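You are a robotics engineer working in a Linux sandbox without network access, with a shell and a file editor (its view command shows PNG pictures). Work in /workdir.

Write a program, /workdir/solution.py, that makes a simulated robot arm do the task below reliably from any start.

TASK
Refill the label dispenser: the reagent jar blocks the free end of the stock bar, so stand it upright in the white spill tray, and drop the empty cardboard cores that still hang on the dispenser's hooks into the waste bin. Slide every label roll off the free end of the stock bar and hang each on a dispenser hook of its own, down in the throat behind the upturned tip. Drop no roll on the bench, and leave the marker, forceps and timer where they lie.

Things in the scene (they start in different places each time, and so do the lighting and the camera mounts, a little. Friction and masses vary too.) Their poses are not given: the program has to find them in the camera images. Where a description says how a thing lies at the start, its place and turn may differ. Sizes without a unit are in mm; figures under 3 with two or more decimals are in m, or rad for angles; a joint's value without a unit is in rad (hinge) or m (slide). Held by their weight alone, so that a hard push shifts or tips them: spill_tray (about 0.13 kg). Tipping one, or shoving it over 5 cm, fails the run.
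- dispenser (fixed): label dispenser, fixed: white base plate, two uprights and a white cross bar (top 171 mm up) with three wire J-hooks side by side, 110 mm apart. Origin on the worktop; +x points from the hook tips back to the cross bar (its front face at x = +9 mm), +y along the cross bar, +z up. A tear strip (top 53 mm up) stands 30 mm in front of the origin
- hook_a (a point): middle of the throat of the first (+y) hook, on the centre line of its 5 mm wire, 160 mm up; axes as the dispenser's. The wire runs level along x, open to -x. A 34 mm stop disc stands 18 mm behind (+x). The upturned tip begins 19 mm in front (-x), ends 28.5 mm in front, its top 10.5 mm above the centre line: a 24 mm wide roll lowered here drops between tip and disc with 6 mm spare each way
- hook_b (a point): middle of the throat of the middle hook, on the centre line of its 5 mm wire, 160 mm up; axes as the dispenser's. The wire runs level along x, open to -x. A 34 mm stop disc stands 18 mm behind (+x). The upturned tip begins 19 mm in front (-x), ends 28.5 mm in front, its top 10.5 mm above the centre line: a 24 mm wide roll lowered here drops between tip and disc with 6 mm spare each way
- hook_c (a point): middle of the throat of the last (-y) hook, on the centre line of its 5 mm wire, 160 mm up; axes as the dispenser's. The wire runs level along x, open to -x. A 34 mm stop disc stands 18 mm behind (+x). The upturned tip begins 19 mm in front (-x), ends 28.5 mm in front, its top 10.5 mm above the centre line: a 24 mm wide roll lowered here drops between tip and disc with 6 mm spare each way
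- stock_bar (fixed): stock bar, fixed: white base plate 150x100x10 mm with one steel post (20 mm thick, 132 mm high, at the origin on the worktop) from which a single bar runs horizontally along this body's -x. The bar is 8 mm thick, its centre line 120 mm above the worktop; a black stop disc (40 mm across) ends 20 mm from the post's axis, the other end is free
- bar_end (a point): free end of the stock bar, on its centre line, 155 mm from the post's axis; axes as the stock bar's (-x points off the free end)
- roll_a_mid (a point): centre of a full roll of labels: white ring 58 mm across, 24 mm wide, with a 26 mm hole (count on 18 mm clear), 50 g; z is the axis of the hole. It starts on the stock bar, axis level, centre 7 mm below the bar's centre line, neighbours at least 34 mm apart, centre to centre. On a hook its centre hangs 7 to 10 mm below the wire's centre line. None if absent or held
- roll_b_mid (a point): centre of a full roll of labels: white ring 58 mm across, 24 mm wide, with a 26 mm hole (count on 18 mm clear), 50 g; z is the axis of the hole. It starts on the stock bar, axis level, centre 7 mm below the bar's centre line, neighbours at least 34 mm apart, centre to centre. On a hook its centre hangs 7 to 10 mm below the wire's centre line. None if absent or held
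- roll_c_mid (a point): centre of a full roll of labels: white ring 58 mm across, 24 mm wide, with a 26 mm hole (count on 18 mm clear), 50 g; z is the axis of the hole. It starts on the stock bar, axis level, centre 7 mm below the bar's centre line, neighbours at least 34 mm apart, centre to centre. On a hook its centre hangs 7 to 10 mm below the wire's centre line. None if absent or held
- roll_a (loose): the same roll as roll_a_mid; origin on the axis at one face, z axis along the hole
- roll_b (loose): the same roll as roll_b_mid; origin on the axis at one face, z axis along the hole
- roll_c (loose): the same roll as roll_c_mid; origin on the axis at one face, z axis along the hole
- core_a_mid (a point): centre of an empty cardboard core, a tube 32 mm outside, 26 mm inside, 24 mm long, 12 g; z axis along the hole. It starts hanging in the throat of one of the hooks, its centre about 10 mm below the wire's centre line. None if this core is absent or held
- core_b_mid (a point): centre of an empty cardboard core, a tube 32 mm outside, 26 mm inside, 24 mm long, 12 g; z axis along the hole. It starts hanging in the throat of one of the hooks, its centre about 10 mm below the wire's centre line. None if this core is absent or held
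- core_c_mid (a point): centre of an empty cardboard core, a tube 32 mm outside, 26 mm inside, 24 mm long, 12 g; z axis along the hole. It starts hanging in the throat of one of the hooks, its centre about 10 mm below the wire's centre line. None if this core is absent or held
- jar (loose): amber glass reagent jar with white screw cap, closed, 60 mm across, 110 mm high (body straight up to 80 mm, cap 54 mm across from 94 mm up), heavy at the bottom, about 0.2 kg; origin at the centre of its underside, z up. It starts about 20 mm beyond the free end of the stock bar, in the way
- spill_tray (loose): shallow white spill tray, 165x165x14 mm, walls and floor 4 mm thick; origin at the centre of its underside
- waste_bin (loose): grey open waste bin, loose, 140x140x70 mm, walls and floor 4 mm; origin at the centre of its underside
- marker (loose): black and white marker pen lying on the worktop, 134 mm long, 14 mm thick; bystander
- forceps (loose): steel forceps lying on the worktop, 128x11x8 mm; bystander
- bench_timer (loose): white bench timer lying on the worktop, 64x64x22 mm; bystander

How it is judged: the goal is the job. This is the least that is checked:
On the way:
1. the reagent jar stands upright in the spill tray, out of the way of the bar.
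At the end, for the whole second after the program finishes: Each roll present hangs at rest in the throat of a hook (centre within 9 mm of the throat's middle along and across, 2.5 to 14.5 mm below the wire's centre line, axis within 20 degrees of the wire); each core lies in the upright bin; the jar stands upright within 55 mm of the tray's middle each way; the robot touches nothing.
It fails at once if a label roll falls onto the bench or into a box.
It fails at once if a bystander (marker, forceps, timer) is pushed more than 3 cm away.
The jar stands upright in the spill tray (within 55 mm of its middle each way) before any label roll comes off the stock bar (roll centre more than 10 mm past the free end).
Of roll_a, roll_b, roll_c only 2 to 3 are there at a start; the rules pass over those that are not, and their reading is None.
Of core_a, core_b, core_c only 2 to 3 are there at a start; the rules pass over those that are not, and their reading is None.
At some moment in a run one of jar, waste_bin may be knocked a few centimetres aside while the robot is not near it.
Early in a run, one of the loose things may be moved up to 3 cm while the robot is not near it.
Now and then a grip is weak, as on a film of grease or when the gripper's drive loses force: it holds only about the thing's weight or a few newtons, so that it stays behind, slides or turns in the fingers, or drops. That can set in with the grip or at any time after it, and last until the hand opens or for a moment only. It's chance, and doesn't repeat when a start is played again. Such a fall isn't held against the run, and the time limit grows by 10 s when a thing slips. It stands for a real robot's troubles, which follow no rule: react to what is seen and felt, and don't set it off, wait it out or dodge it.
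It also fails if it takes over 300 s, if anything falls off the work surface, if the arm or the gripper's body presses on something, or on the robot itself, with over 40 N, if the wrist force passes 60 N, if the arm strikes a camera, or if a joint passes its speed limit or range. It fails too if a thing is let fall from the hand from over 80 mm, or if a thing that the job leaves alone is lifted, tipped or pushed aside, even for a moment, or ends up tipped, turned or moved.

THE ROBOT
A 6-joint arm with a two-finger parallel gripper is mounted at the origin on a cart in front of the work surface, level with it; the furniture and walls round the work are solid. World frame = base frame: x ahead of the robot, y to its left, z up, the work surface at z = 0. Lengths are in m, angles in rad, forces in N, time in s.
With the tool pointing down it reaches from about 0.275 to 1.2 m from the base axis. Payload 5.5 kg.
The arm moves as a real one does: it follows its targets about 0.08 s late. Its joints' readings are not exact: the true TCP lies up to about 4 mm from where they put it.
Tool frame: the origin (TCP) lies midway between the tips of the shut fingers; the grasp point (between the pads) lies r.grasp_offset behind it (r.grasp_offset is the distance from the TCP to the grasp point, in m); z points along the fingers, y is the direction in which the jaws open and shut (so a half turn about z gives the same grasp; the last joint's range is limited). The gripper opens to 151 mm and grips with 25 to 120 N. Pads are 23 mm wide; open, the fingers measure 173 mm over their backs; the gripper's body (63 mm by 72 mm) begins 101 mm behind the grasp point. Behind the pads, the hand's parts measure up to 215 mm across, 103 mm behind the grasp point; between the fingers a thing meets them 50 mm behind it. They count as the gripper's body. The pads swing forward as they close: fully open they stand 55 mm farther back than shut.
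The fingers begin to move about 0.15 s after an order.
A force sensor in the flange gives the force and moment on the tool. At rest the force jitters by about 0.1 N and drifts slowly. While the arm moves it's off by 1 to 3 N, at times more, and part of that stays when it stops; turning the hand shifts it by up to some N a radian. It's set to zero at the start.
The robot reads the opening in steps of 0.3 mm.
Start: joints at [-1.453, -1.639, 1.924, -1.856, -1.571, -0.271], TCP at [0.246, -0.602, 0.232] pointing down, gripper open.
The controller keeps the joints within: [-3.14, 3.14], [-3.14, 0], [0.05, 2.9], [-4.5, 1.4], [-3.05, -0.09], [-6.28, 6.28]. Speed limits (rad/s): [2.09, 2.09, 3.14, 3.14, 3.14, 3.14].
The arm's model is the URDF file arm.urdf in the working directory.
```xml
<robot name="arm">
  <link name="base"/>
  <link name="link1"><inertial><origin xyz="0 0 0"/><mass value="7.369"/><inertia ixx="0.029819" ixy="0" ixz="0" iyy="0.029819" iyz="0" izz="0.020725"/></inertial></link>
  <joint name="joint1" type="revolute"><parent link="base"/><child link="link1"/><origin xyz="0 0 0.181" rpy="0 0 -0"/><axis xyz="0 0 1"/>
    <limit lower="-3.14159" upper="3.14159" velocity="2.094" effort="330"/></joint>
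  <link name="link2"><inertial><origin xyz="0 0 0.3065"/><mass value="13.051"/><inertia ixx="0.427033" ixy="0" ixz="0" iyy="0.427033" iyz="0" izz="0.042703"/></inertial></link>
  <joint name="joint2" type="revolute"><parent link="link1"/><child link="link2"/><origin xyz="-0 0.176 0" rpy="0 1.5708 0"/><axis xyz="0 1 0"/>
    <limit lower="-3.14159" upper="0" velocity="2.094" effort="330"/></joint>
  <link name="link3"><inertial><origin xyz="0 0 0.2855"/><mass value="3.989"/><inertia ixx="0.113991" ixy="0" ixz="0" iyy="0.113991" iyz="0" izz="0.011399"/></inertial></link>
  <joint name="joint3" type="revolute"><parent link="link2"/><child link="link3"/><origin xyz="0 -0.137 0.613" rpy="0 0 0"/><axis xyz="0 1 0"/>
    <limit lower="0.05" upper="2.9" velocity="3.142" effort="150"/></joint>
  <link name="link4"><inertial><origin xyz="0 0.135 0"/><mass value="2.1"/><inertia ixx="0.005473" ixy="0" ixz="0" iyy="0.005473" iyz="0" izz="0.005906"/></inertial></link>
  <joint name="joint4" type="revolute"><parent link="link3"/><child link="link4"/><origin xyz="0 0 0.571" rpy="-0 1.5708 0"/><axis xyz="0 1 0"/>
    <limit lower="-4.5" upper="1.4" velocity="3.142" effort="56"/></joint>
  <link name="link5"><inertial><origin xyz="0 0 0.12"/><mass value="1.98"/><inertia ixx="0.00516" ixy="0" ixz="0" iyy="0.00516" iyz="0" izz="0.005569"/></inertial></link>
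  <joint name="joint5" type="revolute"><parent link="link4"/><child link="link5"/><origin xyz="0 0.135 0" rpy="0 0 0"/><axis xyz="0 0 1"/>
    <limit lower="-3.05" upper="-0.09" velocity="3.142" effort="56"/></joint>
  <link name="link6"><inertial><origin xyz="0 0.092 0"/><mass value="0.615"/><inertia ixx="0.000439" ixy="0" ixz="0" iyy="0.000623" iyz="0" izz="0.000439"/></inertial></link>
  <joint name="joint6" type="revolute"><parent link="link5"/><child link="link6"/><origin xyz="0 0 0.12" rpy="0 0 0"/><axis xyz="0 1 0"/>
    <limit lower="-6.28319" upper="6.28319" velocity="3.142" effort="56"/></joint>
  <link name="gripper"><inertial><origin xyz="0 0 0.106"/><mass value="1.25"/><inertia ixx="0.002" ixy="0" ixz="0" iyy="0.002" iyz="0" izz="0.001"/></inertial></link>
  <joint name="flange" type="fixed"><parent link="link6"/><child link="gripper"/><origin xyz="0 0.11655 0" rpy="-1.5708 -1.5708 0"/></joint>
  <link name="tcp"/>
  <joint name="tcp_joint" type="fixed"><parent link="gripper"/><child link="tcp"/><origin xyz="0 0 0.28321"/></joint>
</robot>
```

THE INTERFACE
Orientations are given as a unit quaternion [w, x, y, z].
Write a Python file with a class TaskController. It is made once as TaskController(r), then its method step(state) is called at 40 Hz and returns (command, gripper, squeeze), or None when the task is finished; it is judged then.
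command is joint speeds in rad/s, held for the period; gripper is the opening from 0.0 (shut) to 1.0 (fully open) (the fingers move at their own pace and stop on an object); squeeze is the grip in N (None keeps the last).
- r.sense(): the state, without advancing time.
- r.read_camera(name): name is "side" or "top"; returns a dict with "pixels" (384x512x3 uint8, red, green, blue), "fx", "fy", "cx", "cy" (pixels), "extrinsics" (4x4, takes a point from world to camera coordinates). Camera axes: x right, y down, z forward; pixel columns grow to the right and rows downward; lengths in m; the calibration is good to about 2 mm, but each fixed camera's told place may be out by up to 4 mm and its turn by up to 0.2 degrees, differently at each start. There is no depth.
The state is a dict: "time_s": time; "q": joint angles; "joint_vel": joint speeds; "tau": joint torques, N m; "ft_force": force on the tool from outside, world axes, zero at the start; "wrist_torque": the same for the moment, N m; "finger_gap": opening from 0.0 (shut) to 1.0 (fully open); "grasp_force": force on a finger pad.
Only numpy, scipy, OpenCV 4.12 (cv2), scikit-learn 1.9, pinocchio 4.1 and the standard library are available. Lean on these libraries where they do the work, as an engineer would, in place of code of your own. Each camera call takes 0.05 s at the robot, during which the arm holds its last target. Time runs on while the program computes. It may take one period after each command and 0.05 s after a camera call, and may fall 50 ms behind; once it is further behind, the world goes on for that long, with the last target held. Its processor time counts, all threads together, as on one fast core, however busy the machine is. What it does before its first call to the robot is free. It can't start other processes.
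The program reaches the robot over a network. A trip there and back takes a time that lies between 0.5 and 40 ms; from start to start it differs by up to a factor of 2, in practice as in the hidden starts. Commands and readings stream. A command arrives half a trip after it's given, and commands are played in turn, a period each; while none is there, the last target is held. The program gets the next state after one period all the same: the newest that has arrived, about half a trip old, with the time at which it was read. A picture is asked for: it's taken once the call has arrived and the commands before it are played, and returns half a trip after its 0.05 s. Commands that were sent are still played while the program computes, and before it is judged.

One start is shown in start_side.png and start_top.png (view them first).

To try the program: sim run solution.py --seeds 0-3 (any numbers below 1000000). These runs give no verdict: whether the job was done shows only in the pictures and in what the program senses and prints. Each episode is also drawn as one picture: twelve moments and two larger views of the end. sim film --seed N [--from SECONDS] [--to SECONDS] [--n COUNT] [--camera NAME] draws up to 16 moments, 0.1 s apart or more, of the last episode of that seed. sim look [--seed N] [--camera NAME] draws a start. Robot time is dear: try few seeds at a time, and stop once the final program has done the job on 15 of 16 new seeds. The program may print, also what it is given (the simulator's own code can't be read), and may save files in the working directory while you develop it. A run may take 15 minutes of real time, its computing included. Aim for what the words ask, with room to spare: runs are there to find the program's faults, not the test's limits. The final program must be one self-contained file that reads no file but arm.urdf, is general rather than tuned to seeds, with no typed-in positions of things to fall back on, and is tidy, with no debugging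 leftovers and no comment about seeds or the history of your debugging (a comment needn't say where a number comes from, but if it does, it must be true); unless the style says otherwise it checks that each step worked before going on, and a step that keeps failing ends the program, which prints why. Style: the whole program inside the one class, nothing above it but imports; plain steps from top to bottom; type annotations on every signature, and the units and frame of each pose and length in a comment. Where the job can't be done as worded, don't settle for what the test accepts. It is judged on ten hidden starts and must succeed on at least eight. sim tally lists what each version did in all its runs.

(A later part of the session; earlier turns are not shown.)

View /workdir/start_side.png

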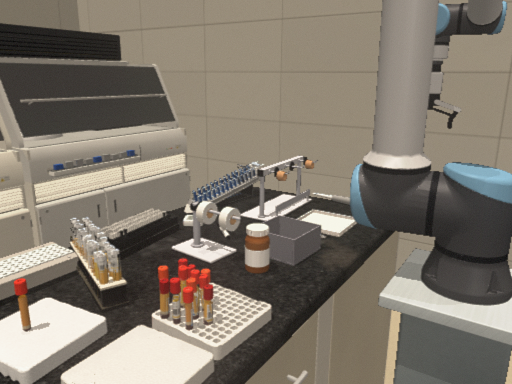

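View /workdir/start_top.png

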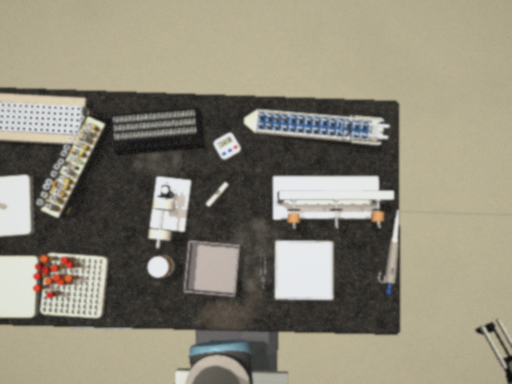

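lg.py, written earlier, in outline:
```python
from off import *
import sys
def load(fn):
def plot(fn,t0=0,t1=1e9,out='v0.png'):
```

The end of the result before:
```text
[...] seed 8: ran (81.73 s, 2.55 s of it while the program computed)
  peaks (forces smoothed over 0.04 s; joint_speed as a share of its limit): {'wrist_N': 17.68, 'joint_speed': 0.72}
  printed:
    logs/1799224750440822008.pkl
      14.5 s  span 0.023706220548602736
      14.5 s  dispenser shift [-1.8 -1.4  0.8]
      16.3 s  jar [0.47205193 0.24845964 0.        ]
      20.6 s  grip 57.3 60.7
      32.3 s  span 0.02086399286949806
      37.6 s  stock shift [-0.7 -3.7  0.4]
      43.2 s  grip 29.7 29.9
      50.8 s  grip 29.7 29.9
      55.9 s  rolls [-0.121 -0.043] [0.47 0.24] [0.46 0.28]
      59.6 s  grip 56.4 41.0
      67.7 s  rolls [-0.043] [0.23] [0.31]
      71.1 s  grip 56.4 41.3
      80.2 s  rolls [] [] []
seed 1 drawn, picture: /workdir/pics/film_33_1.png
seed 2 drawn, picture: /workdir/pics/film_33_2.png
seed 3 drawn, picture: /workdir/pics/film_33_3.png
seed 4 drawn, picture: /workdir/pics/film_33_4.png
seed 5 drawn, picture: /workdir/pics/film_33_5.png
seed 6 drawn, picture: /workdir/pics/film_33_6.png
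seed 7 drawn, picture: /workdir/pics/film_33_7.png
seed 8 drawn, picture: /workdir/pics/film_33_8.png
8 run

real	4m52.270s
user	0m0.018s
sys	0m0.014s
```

```bash
cd /workdir; python -c "
from lg import *
f='logs/1799224738356666584.pkl';plot(f,68,90);sheet(f,70,90,k=3,cols=2)
for f in sorted(glob.glob('logs/*')):
  tr=load(f)[0]; t=np.array([x[0]['time_s'] for x in tr]); g=np.array([x[0]['grasp_force'] for x in tr]); gap=np.array([x[2] for x in tr]); w=np.array([x[0]['finger_gap']*151 for x in tr])
  bad=[(round(t[i],1),round(g[i],1),round(w[i],1)) for i in range(30,len(t)) if (gap[i-25:i+1]==0).all() and g[i-25:i].max()>20 and g[i]<20]
  print(f,bad[:5],len(bad))
"
```

View /workdir/v0.png

View /workdir/v1.png

```text
logs/1799224466173128844.pkl [] 0
logs/1799224617613314642.pkl [] 0
logs/1799224617851480712.pkl [] 0
logs/1799224618572960619.pkl [(np.float64(51.8), np.float64(8.8), np.float64(30.6)), (np.float64(51.8), np.float64(8.5), np.float64(30.6)), (np.float64(51.8), np.float64(8.5), np.float64(30.6)), (np.float64(51.9), np.float64(8.4), np.float64(30.6)), (np.float64(51.9), np.float64(8.4), np.float64(30.6))] 23
logs/1799224618644016759.pkl [] 0
logs/1799224738356666584.pkl [(np.float64(52.7), np.float64(1.2), np.float64(30.9)), (np.float64(52.7), np.float64(0.8), np.float64(30.9)), (np.float64(52.7), np.float64(0.7), np.float64(30.9)), (np.float64(52.8), np.float64(0.6), np.float64(30.9)), (np.float64(52.8), np.float64(0.5), np.float64(30.9))] 22
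logs/1799224742799306422.pkl [] 0
logs/1799224745944526402.pkl [] 0
logs/1799224750440822008.pkl [] 0
```

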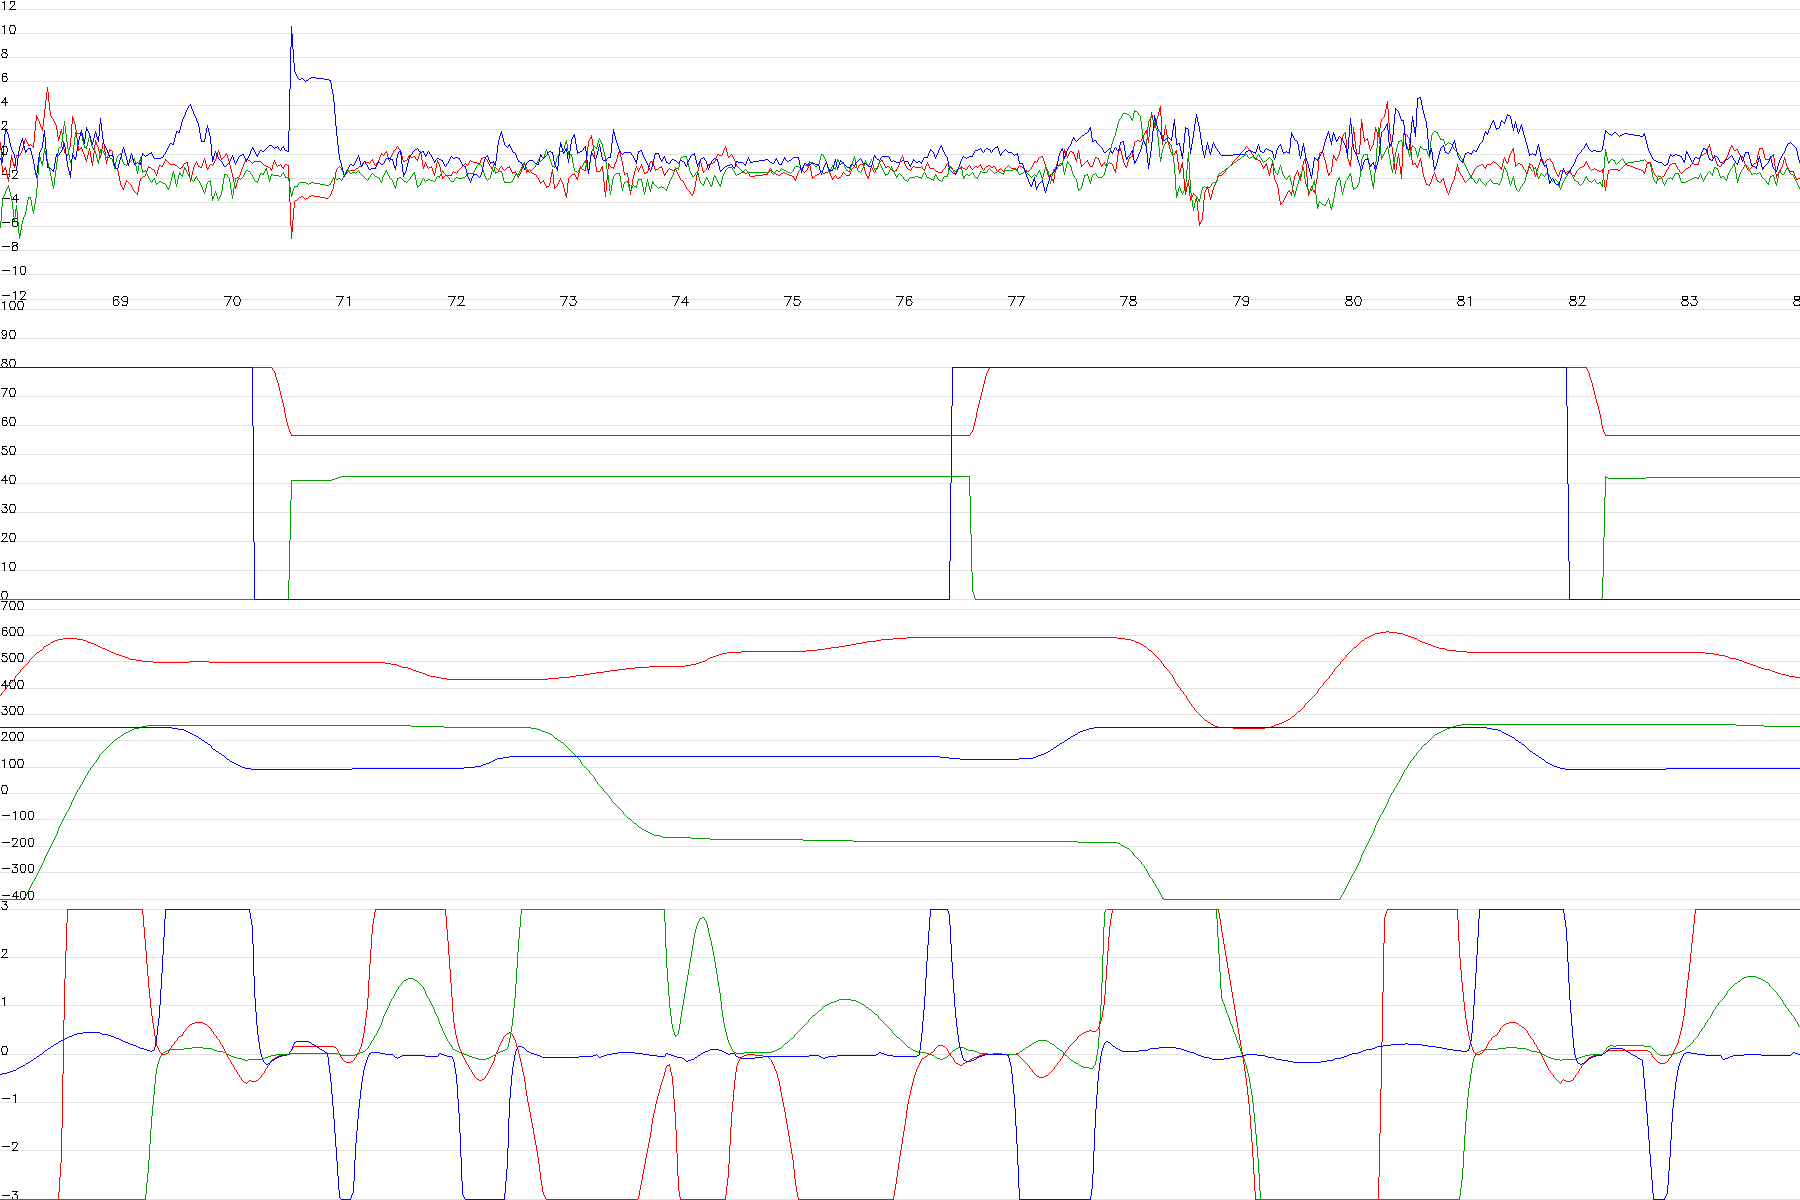

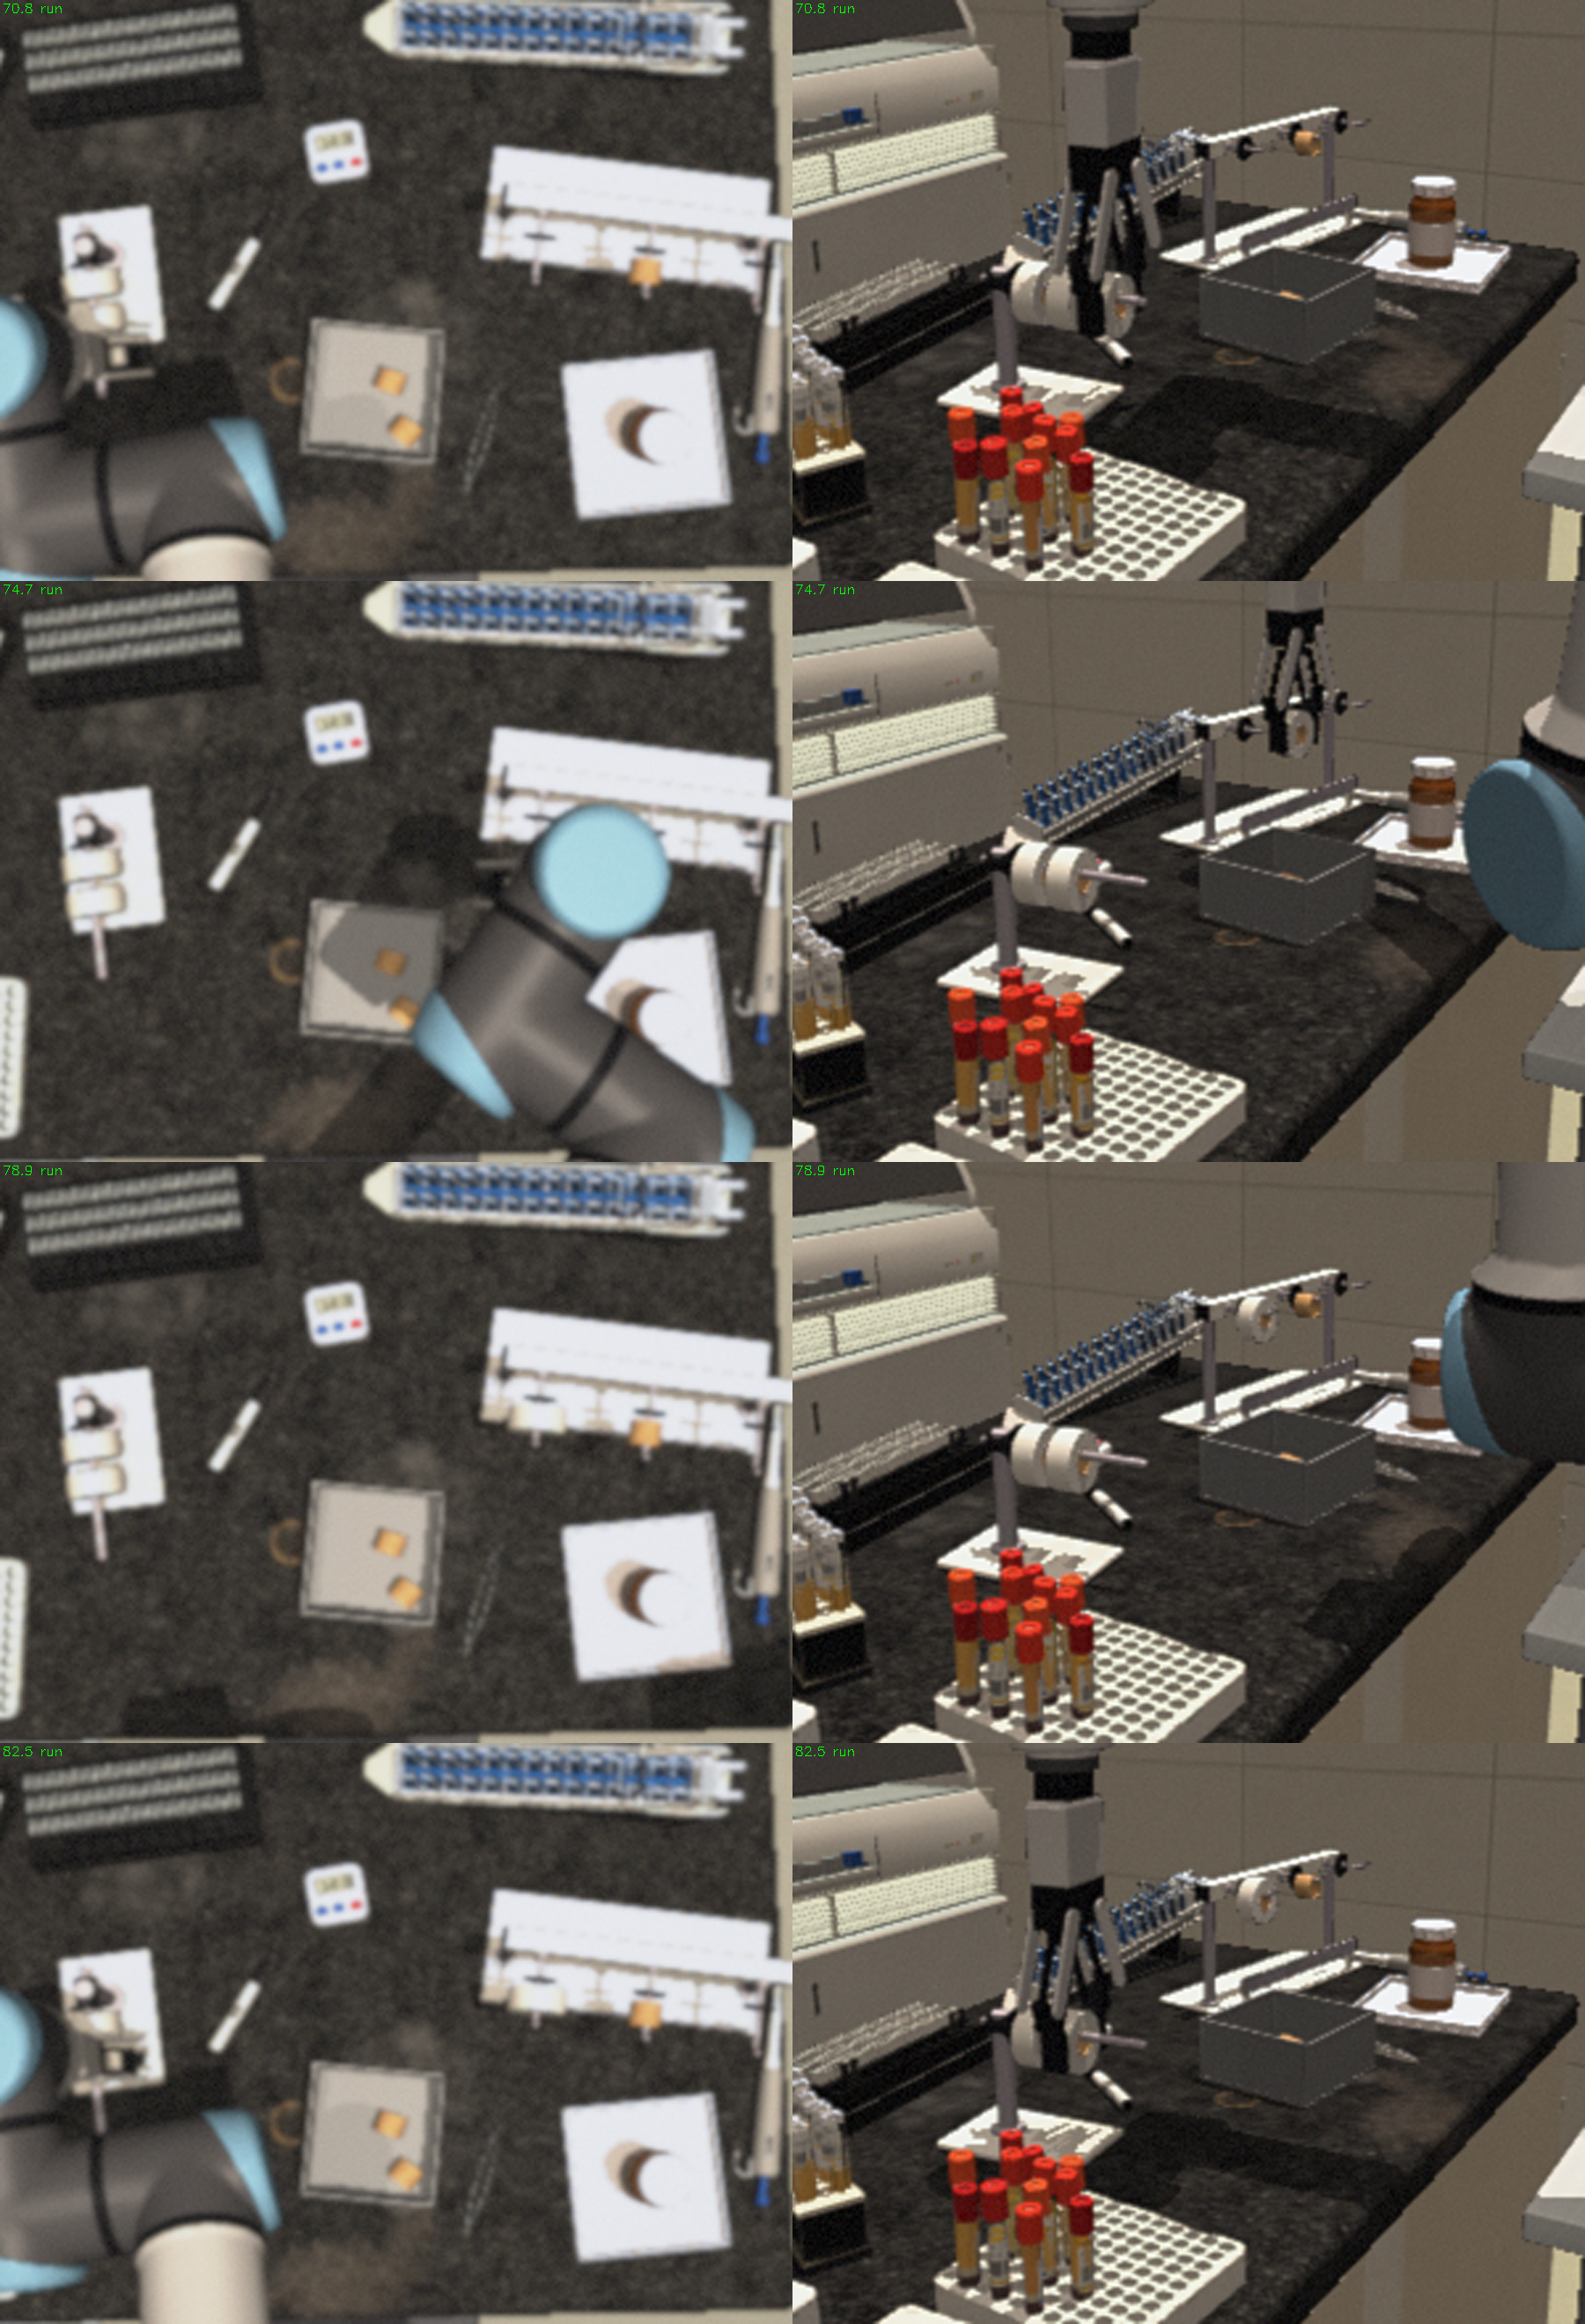

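```bash
cd /workdir; python -c "
from lg import *
plot('logs/1799224738356666584.pkl',51,58);plot('logs/1799224618572960619.pkl',50,57,'v2.png')
ims=[]
for f in sorted(glob.glob('logs/*')):
  p=load(f)[1]
  ims.append(np.hstack([cv2.resize(x[2]['pixels'][130:320,130:410],None,fx=1.6,fy=1.6,interpolation=cv2.INTER_CUBIC) for x in p[-2:]]))
ims.append(ims[0]*0)
cv2.imwrite('v1.png',np.vstack([np.hstack(ims[i:i+2]) for i in range(0,10,2)])[:,:,::-1])
"
```

View /workdir/v0.png

View /workdir/v2.png

View /workdir/v1.png

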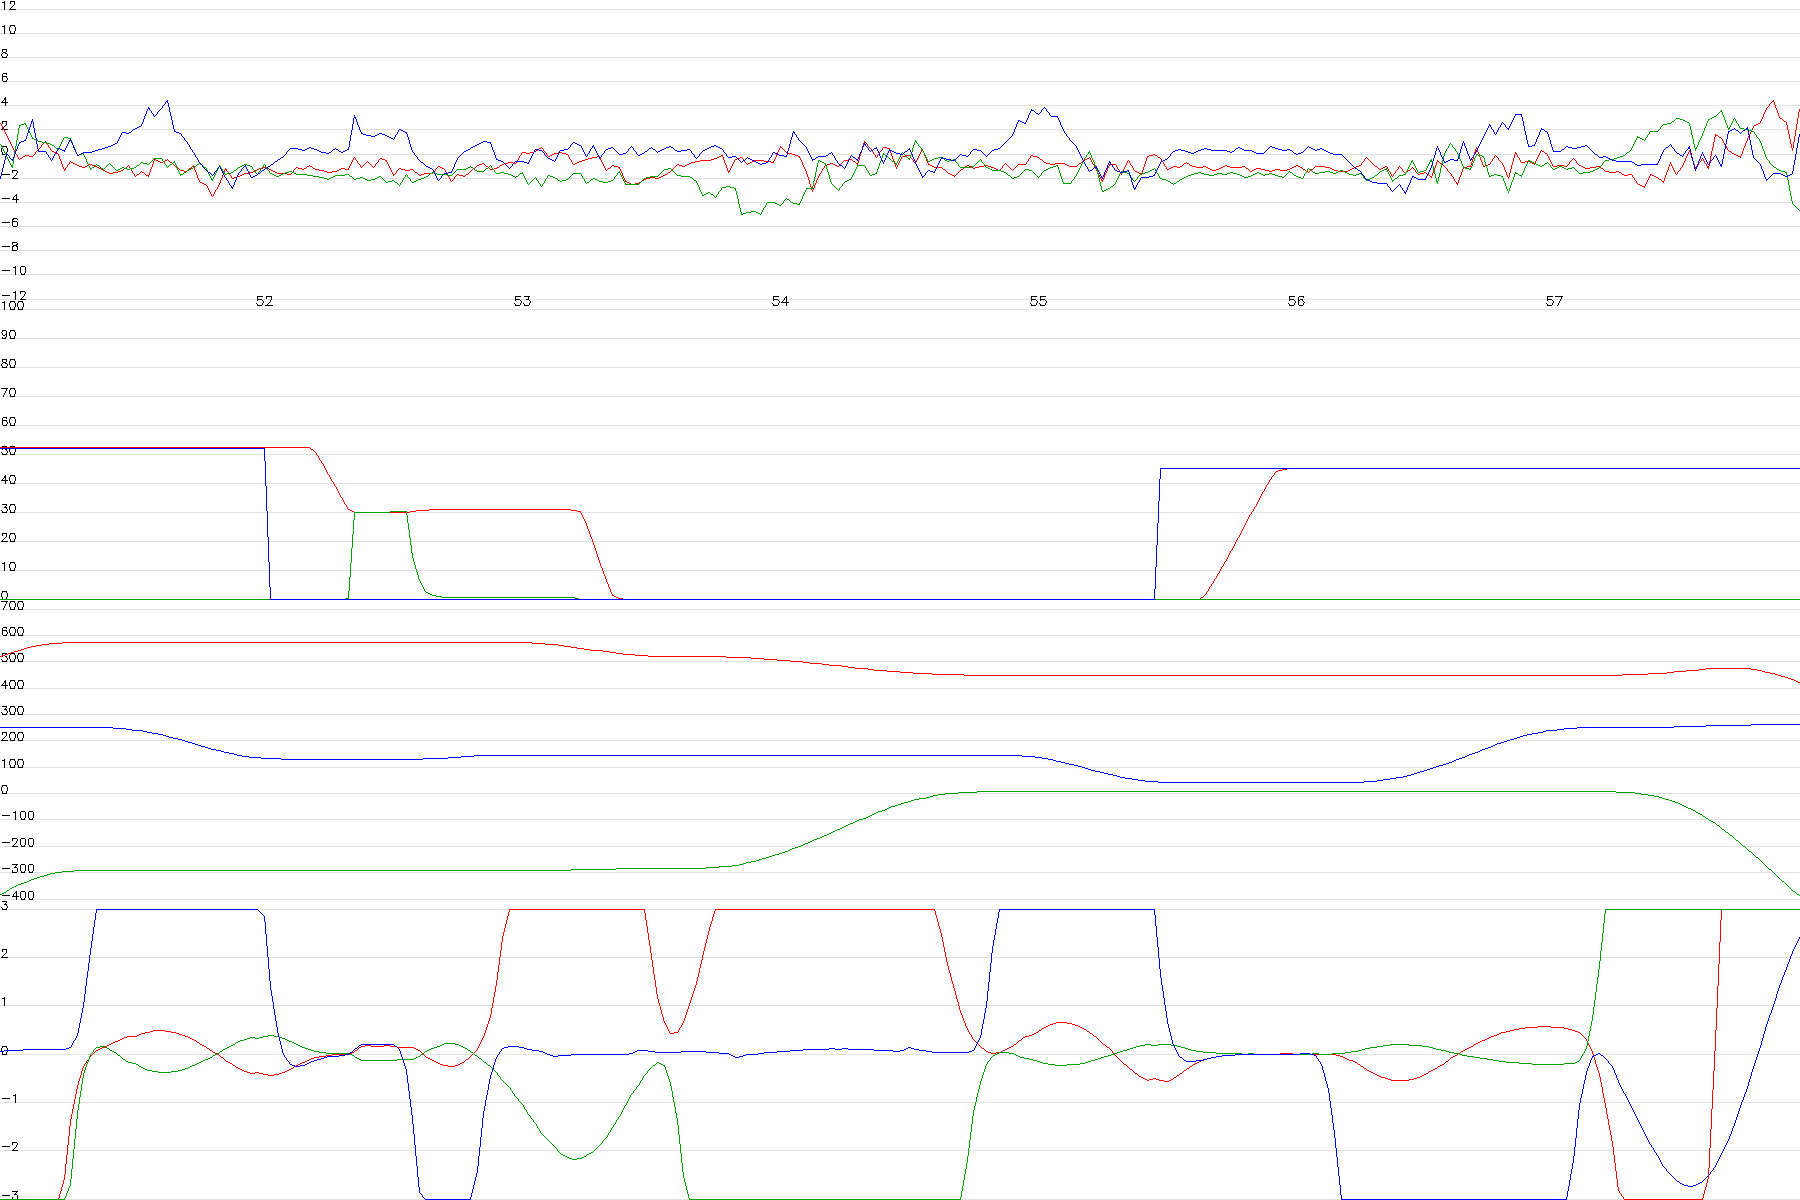

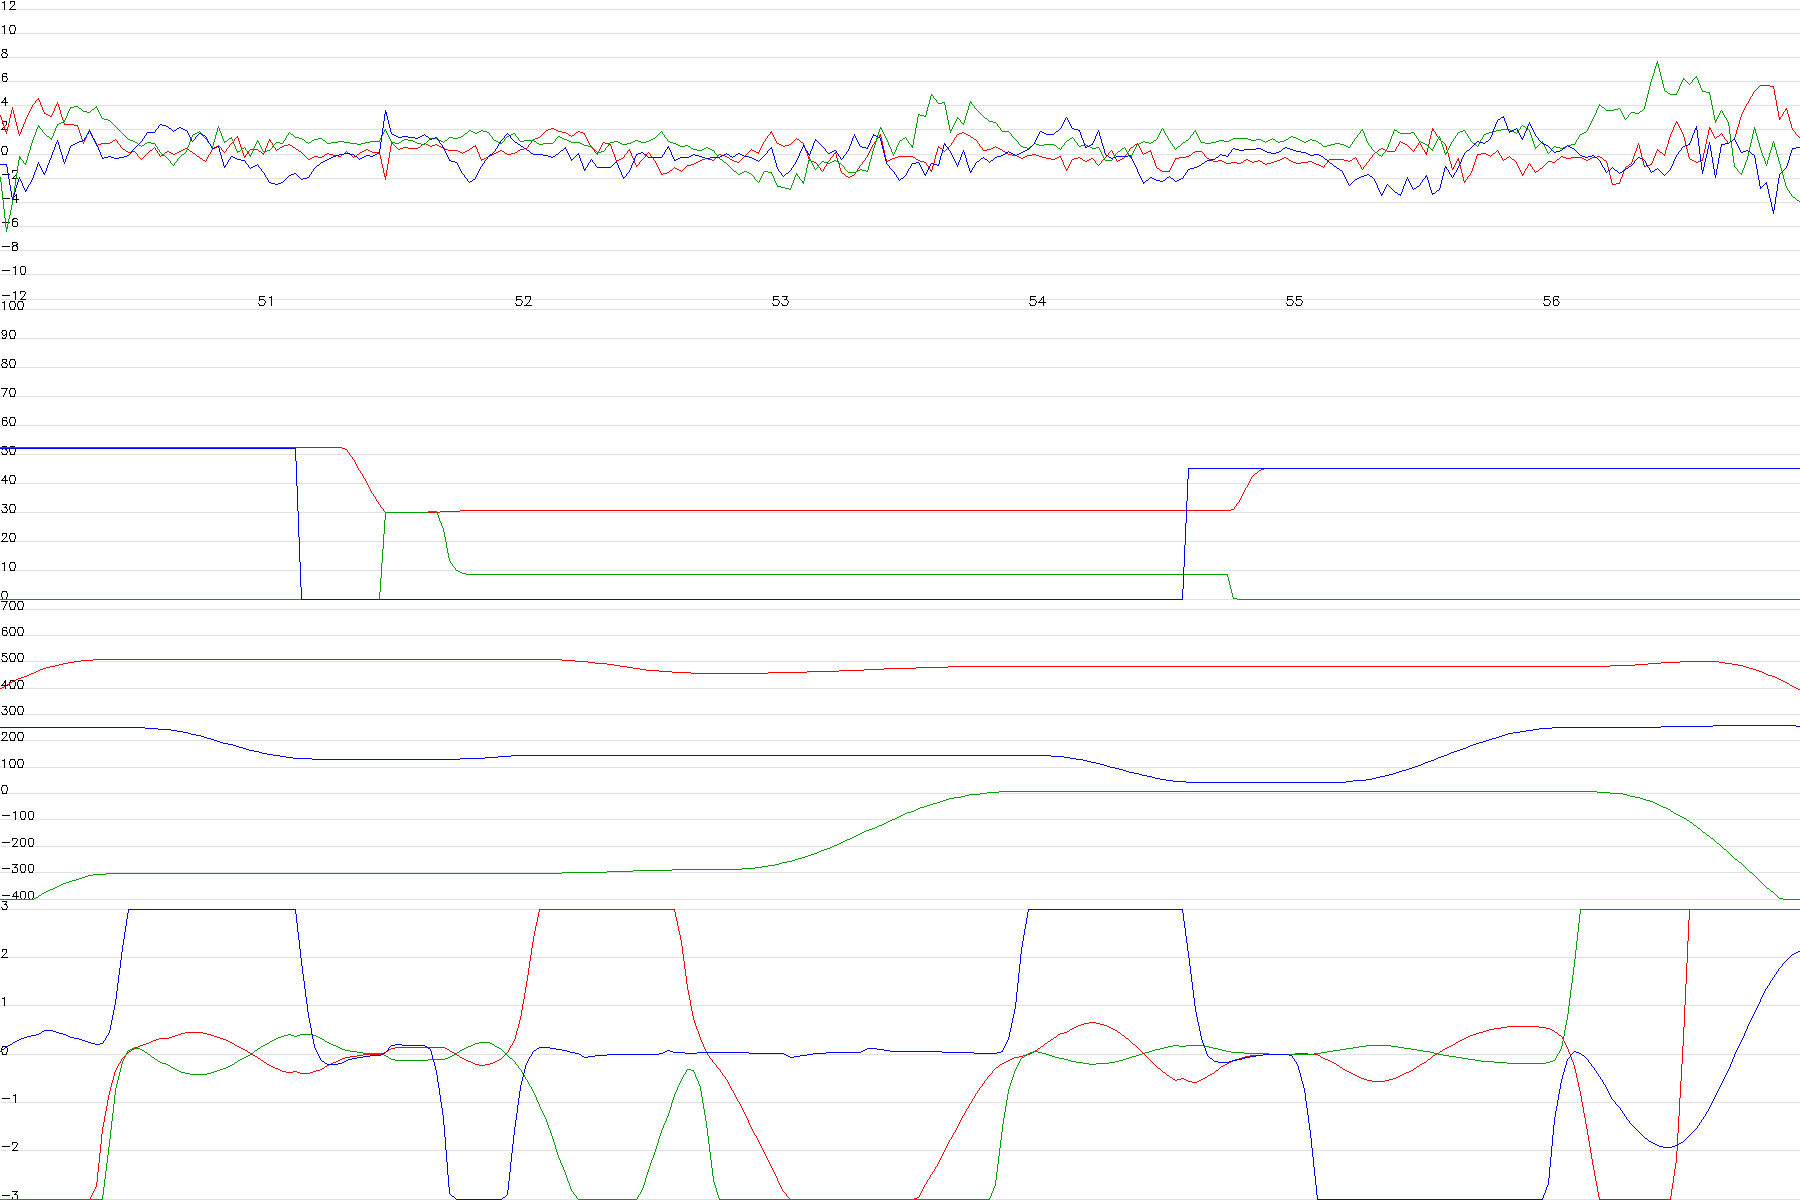

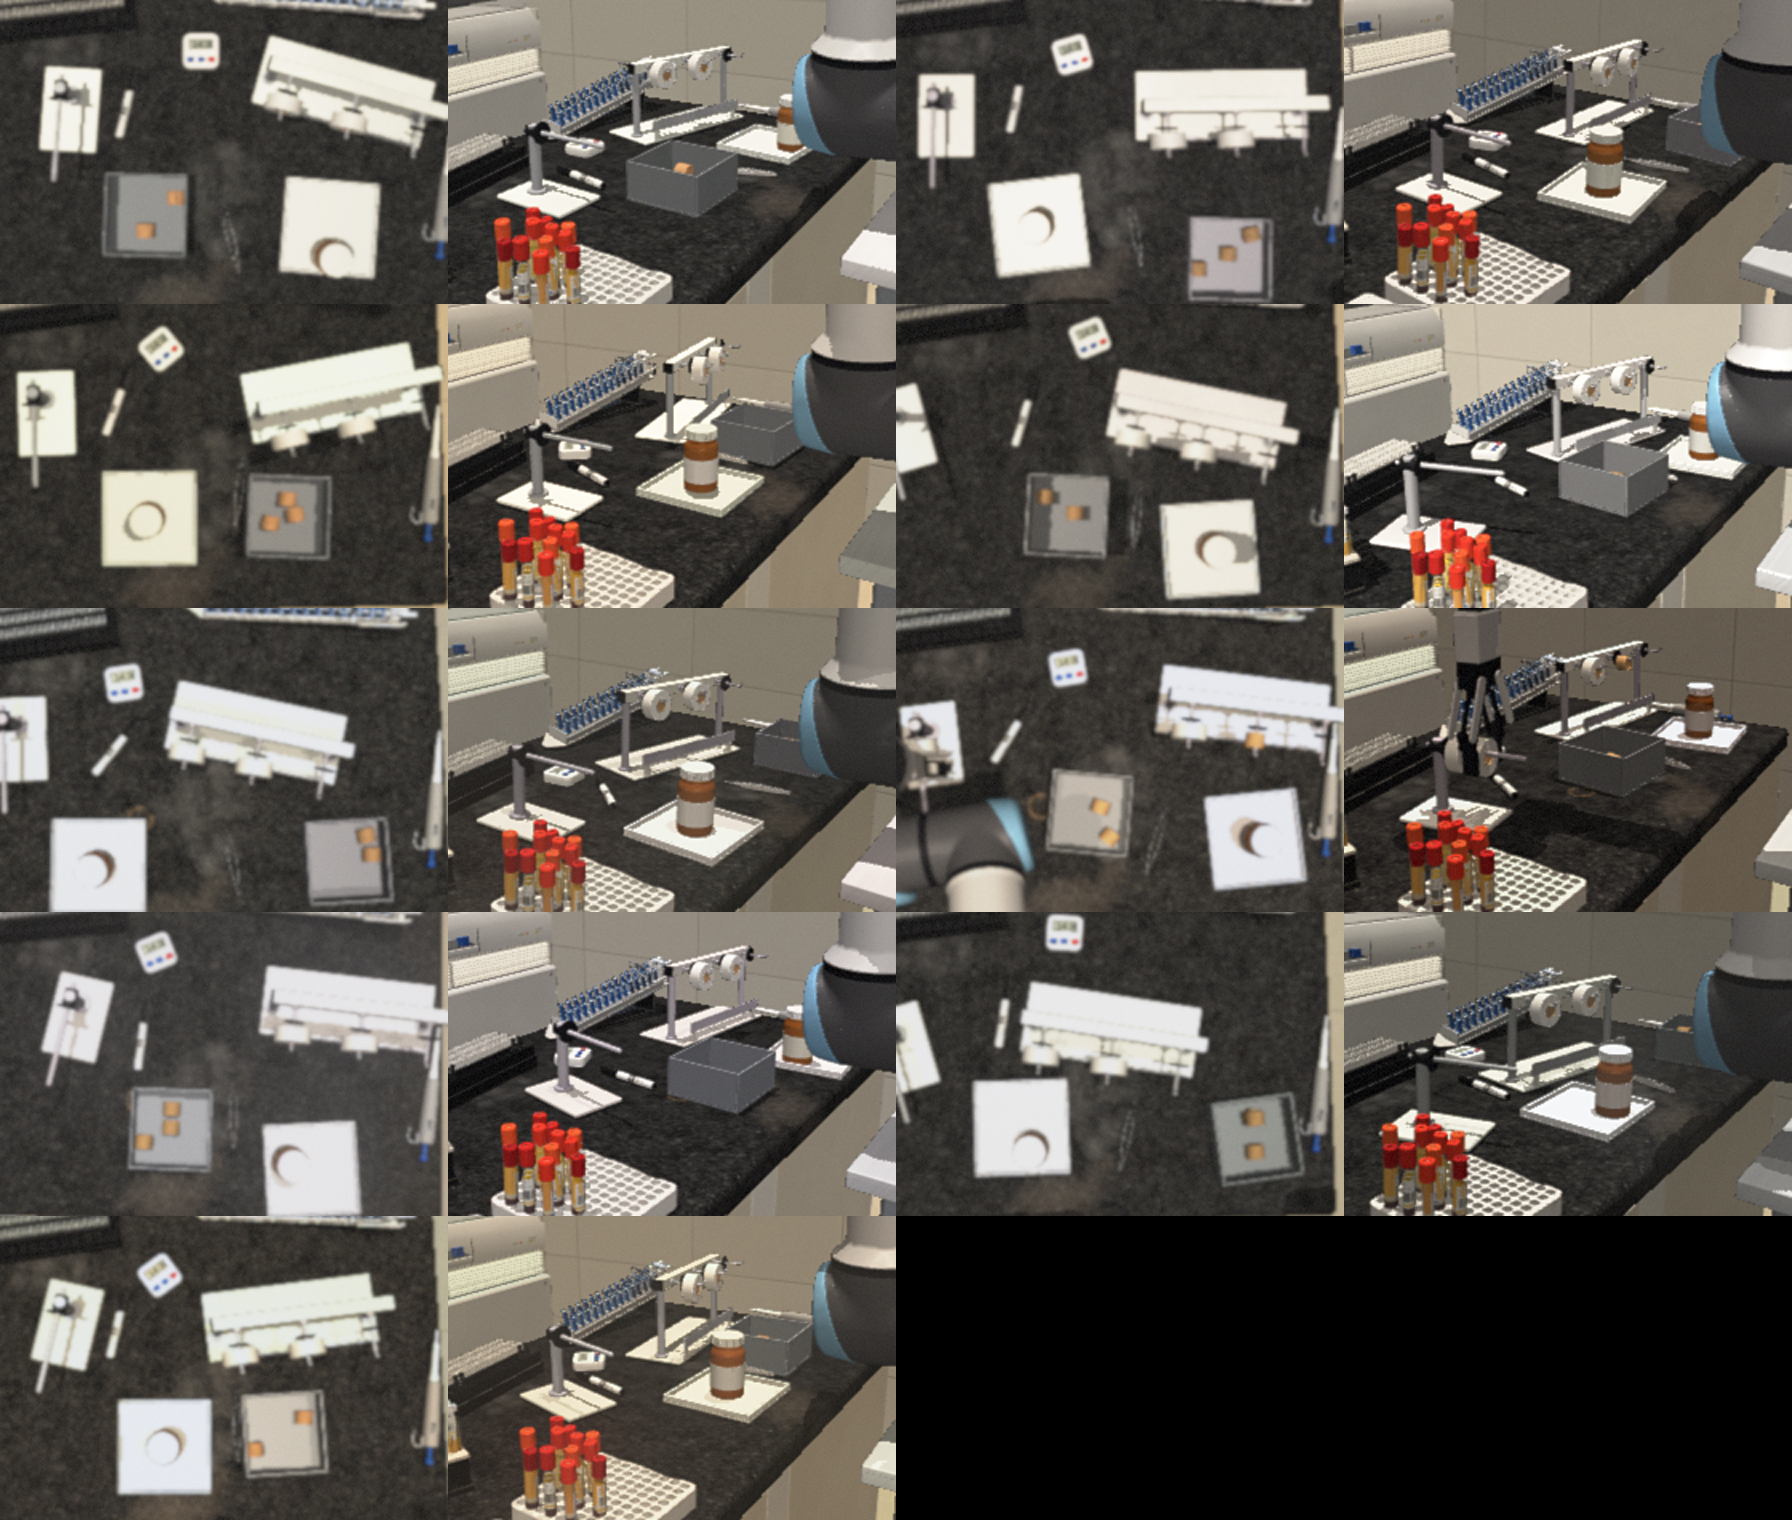

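```bash
cd /workdir; cat > o3.py <<'E'
from lg import *
import pinocchio as pin
for f in sorted(glob.glob('logs/*')):
    tr,pics,said,keep=load(f); c=T(R(None)); vars(c).update(keep); print(f,round(np.degrees(c.yaw(c.dispenser))),round(np.degrees(c.yaw(c.stock))))
    for t,n,cam,q,w in pics:
        if n!='side' or w!='run' or c.tcp(q).translation[2]>.2: continue
        c.side=c.prepare(cam); P=c.tcp(q); at_bar=P.translation[2]<.12
        seen,felt,sl=(c.stock,c.stock_felt,c.stock_slide) if at_bar else (c.dispenser,c.dispenser_felt,c.dispenser_slide)
        F=pin.SE3(seen.rotation,P.translation+[0,0,.0234]+seen.translation-felt.translation)
        off=c.grid(np.arange(-.02,.0201,.0005),0,np.arange(-.025,.015,.0005))
        slides=c.project(c.side,c.placed(F,off))-c.project(c.side,F.translation)+sl
        o=[]
        for parts in ([c.rings(.029,-.012),c.rings(.013,-.012)],[c.rings(.029,-.012,.012),c.rings(.029,-.012),c.rings(.013,-.012)],[c.rings(.013,-.012)]):
          res=[]
          for a in np.arange(-30,31,5):
            G=F*pin.SE3(pin.rpy.rpyToMatrix(0,np.radians(a),0),np.zeros(3))
            m=c.match(c.side,[c.placed(G,p) for p in parts],slides); res.append((m.max(),a,off[m.argmax()]))
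          b=max(res,key=lambda r:r[0]); z=res[6]
          o.append('%.2f %3d %-14s | %.2f %-14s'%(b[0],b[1],b[2][::2]*1e3,z[0],z[2][::2]*1e3))
        print('  ','bar ' if at_bar else 'hook',' || '.join(o))
E
python o3.py
```

```text
logs/1799224466173128844.pkl -16 -3
   bar  0.47   0 [ 1.5 -2.5]    | 0.47 [ 1.5 -2.5]    || 0.44   0 [ 1.5 -2.5]    | 0.44 [ 1.5 -2.5]    || 0.39   0 [ 1.5 -2.5]    | 0.39 [ 1.5 -2.5]   
   hook 0.39   0 [ 1.5 -3. ]    | 0.39 [ 1.5 -3. ]    || 0.35  -5 [ 2. -2.]      | 0.35 [ 1.5 -2.5]    || 0.51   0 [ 1.  -1.5]    | 0.51 [ 1.  -1.5]   
   bar  0.41   0 [ 2.5 -3. ]    | 0.41 [ 2.5 -3. ]    || 0.36   0 [ 3. -3.]      | 0.36 [ 3. -3.]      || 0.39   5 [ 2.  -4.5]    | 0.39 [ 2.5 -3. ]   
   hook 0.42   5 [ 1. -1.]      | 0.41 [ 0.5 -0.5]    || 0.38   5 [ 3. -1.]      | 0.38 [ 1.5 -1. ]    || 0.52   5 [ 1.  -1.5]    | 0.52 [ 0.5 -1. ]   
logs/1799224617613314642.pkl 0 0
   bar  0.38   0 [ 2. -1.]      | 0.38 [ 2. -1.]      || 0.34   0 [ 2.5 -1.5]    | 0.34 [ 2.5 -1.5]    || 0.40   0 [ 1.5 -1.5]    | 0.40 [ 1.5 -1.5]   
   hook 0.45   5 [ 1.  -1.5]    | 0.45 [ 1.  -1.5]    || 0.41   0 [ 1.5 -1.5]    | 0.41 [ 1.5 -1.5]    || 0.45   0 [ 0.5 -1.5]    | 0.45 [ 0.5 -1.5]   
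   bar  0.42   0 [ 2.5 -2. ]    | 0.42 [ 2.5 -2. ]    || 0.37   0 [ 2.5 -2.5]    | 0.37 [ 2.5 -2.5]    || 0.40   5 [ 2.  -2.5]    | 0.40 [ 2.5 -1.5]   
   hook 0.43   5 [1. 0.]        | 0.42 [1. 1.]        || 0.39   0 [1.5 0.5]      | 0.39 [1.5 0.5]      || 0.42   0 [ 0.5 -1. ]    | 0.42 [ 0.5 -1. ]   
logs/1799224617851480712.pkl 10 1
   bar  0.48   0 [ 1.5 -2.5]    | 0.48 [ 1.5 -2.5]    || 0.46   0 [ 2.  -2.5]    | 0.46 [ 2.  -2.5]    || 0.42   0 [ 1.5 -2.5]    | 0.42 [ 1.5 -2.5]   
   hook 0.37   5 [ 2.5 14.5]    | 0.36 [2.5 5.5]      || 0.37   0 [2.5 3. ]      | 0.37 [2.5 3. ]      || 0.49   0 [-8.5  6.5]    | 0.49 [-8.5  6.5]   
   bar  0.37   0 [ 0.5 -2.5]    | 0.37 [ 0.5 -2.5]    || 0.33   0 [ 1.5 -3. ]    | 0.33 [ 1.5 -3. ]    || 0.38   0 [ 0.5 -2.5]    | 0.38 [ 0.5 -2.5]   
   hook 0.37   5 [ 3. 12.]      | 0.36 [3. 1.]        || 0.35  10 [ 3. 12.]      | 0.35 [2.5 0.5]      || 0.48   0 [  9.5 -13. ]  | 0.48 [  9.5 -13. ] 
logs/1799224618572960619.pkl -14 15
   bar  0.38  -5 [ 0.  -1.5]    | 0.38 [ 1. -1.]      || 0.35   0 [ 1.5 -1.5]    | 0.35 [ 1.5 -1.5]    || 0.46   0 [10.  14.5]    | 0.46 [10.  14.5]   
   hook 0.47   5 [-1. -1.]      | 0.47 [-1.   0.5]    || 0.41   5 [ 0. -1.]      | 0.41 [ 0.  -0.5]    || 0.53   0 [ 0. -1.]      | 0.53 [ 0. -1.]     
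   bar  0.43   0 [ 1.  -2.5]    | 0.43 [ 1.  -2.5]    || 0.36   0 [ 0.5 -1.5]    | 0.36 [ 0.5 -1.5]    || 0.42   0 [12.  14.5]    | 0.42 [12.  14.5]   
   hook 0.46   0 [0.  0.5]      | 0.46 [0.  0.5]      || 0.41   0 [0.5 0.5]      | 0.41 [0.5 0.5]      || 0.51   0 [0.5 0.5]      | 0.51 [0.5 0.5]     
logs/1799224618644016759.pkl -14 0
   bar  0.34   0 [ 1. -2.]      | 0.34 [ 1. -2.]      || 0.32   0 [ 1. -2.]      | 0.32 [ 1. -2.]      || 0.33  20 [16.5  9.5]    | 0.32 [-0.5 -1.5]   
   hook 0.44   0 [-0.5 -1. ]    | 0.44 [-0.5 -1. ]    || 0.39   0 [ 0.  -1.5]    | 0.39 [ 0.  -1.5]    || 0.41   0 [-1. -1.]      | 0.41 [-1. -1.]     
   bar  0.37  -5 [ 1. -1.]      | 0.36 [ 1. -2.]      || 0.33  -5 [ 1.  -1.5]    | 0.33 [ 1.5 -2.5]    || 0.33  10 [18.5 12.5]    | 0.32 [ 0.5 -2. ]   
   hook 0.41   0 [ 0.5 -0.5]    | 0.41 [ 0.5 -0.5]    || 0.36   0 [ 2. -1.]      | 0.36 [ 2. -1.]      || 0.46  -5 [ 1.  -0.5]    | 0.45 [ 0.5 -1.5]   
logs/1799224738356666584.pkl -8 6
   bar  0.29   5 [1. 1.]        | 0.29 [ 0.  -0.5]    || 0.30   5 [1.5 0.5]      | 0.29 [ 0.5 -0.5]    || 0.32  -5 [ -5.5 -11. ]  | 0.29 [ -5.  -12.5] 
   hook 0.34   0 [ 0.5 -0.5]    | 0.34 [ 0.5 -0.5]    || 0.35  -5 [ 1.5 -0.5]    | 0.35 [ 2. -1.]      || 0.33  25 [11.5 11.5]    | 0.29 [-0.5 -1. ]   
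   bar  0.33   0 [ 0.  -0.5]    | 0.33 [ 0.  -0.5]    || 0.32   0 [ 1. -1.]      | 0.32 [ 1. -1.]      || 0.32  -5 [ -4.5 -12. ]  | 0.31 [ -4.5 -12.5] 
logs/1799224742799306422.pkl -6 -12
   bar  0.45   0 [ 0.5 -1.5]    | 0.45 [ 0.5 -1.5]    || 0.43   0 [ 0. -1.]      | 0.43 [ 0. -1.]      || 0.38 -20 [-13.   -9.5]  | 0.38 [ 1.  -1.5]   
   hook 0.43   0 [-2.  0.]      | 0.43 [-2.  0.]      || 0.39   0 [-1.5  0.5]    | 0.39 [-1.5  0.5]    || 0.47  -5 [-2.  1.]      | 0.45 [-2.  -0.5]   
   bar  0.40  -5 [ 0.  -0.5]    | 0.40 [ 0.5 -1.5]    || 0.38  -5 [ 0.  -0.5]    | 0.37 [ 0.5 -1. ]    || 0.42  -5 [0. 0.]        | 0.41 [ 0. -1.]     
   hook 0.41   0 [-3.  0.]      | 0.41 [-3.  0.]      || 0.36   0 [-2.   0.5]    | 0.36 [-2.   0.5]    || 0.44   0 [-3.5 -0.5]    | 0.44 [-3.5 -0.5]   
logs/1799224745944526402.pkl -10 16
   bar  0.31   5 [ 1.  -0.5]    | 0.30 [1.5 0.5]      || 0.26   0 [1.5 0. ]      | 0.26 [1.5 0. ]      || 0.28   0 [ 1. -1.]      | 0.28 [ 1. -1.]     
   hook 0.43   0 [ 0.  -1.5]    | 0.43 [ 0.  -1.5]    || 0.37   0 [ 0.5 -1.5]    | 0.37 [ 0.5 -1.5]    || 0.42   0 [ 0.5 -1. ]    | 0.42 [ 0.5 -1. ]   
   bar  0.38   0 [ 1.  -1.5]    | 0.38 [ 1.  -1.5]    || 0.34   0 [ 1.  -1.5]    | 0.34 [ 1.  -1.5]    || 0.32   0 [ 1. -1.]      | 0.32 [ 1. -1.]     
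   hook 0.36   0 [0. 0.]        | 0.36 [0. 0.]        || 0.32   0 [1.5 0. ]      | 0.32 [1.5 0. ]      || 0.38   0 [0. 0.]        | 0.38 [0. 0.]       
logs/1799224750440822008.pkl 6 -15
   bar  0.45   5 [ 0.  -1.5]    | 0.45 [ 1.  -0.5]    || 0.44   5 [ 0.  -1.5]    | 0.43 [ 0.5 -1. ]    || 0.36  20 [-16.5  13.5]  | 0.31 [0. 0.]       
   hook 0.33  10 [-0.5 -1.5]    | 0.31 [3. 1.]        || 0.31   0 [3. 0.]        | 0.31 [3. 0.]        || 0.43   0 [-11.    2.5]  | 0.43 [-11.    2.5] 
   bar  0.31   0 [ 2.5 -1.5]    | 0.31 [ 2.5 -1.5]    || 0.28   5 [ 1.5 -3. ]    | 0.28 [ 1.  -2.5]    || 0.31  30 [-17.   12.5]  | 0.25 [ 1.5 -1.5]   
   hook 0.36   5 [ 3.5 -2. ]    | 0.35 [3.5 0. ]      || 0.35   0 [ 3.5 -1.5]    | 0.35 [ 3.5 -1.5]    || 0.45   0 [-10.   2.]    | 0.45 [-10.   2.]
```

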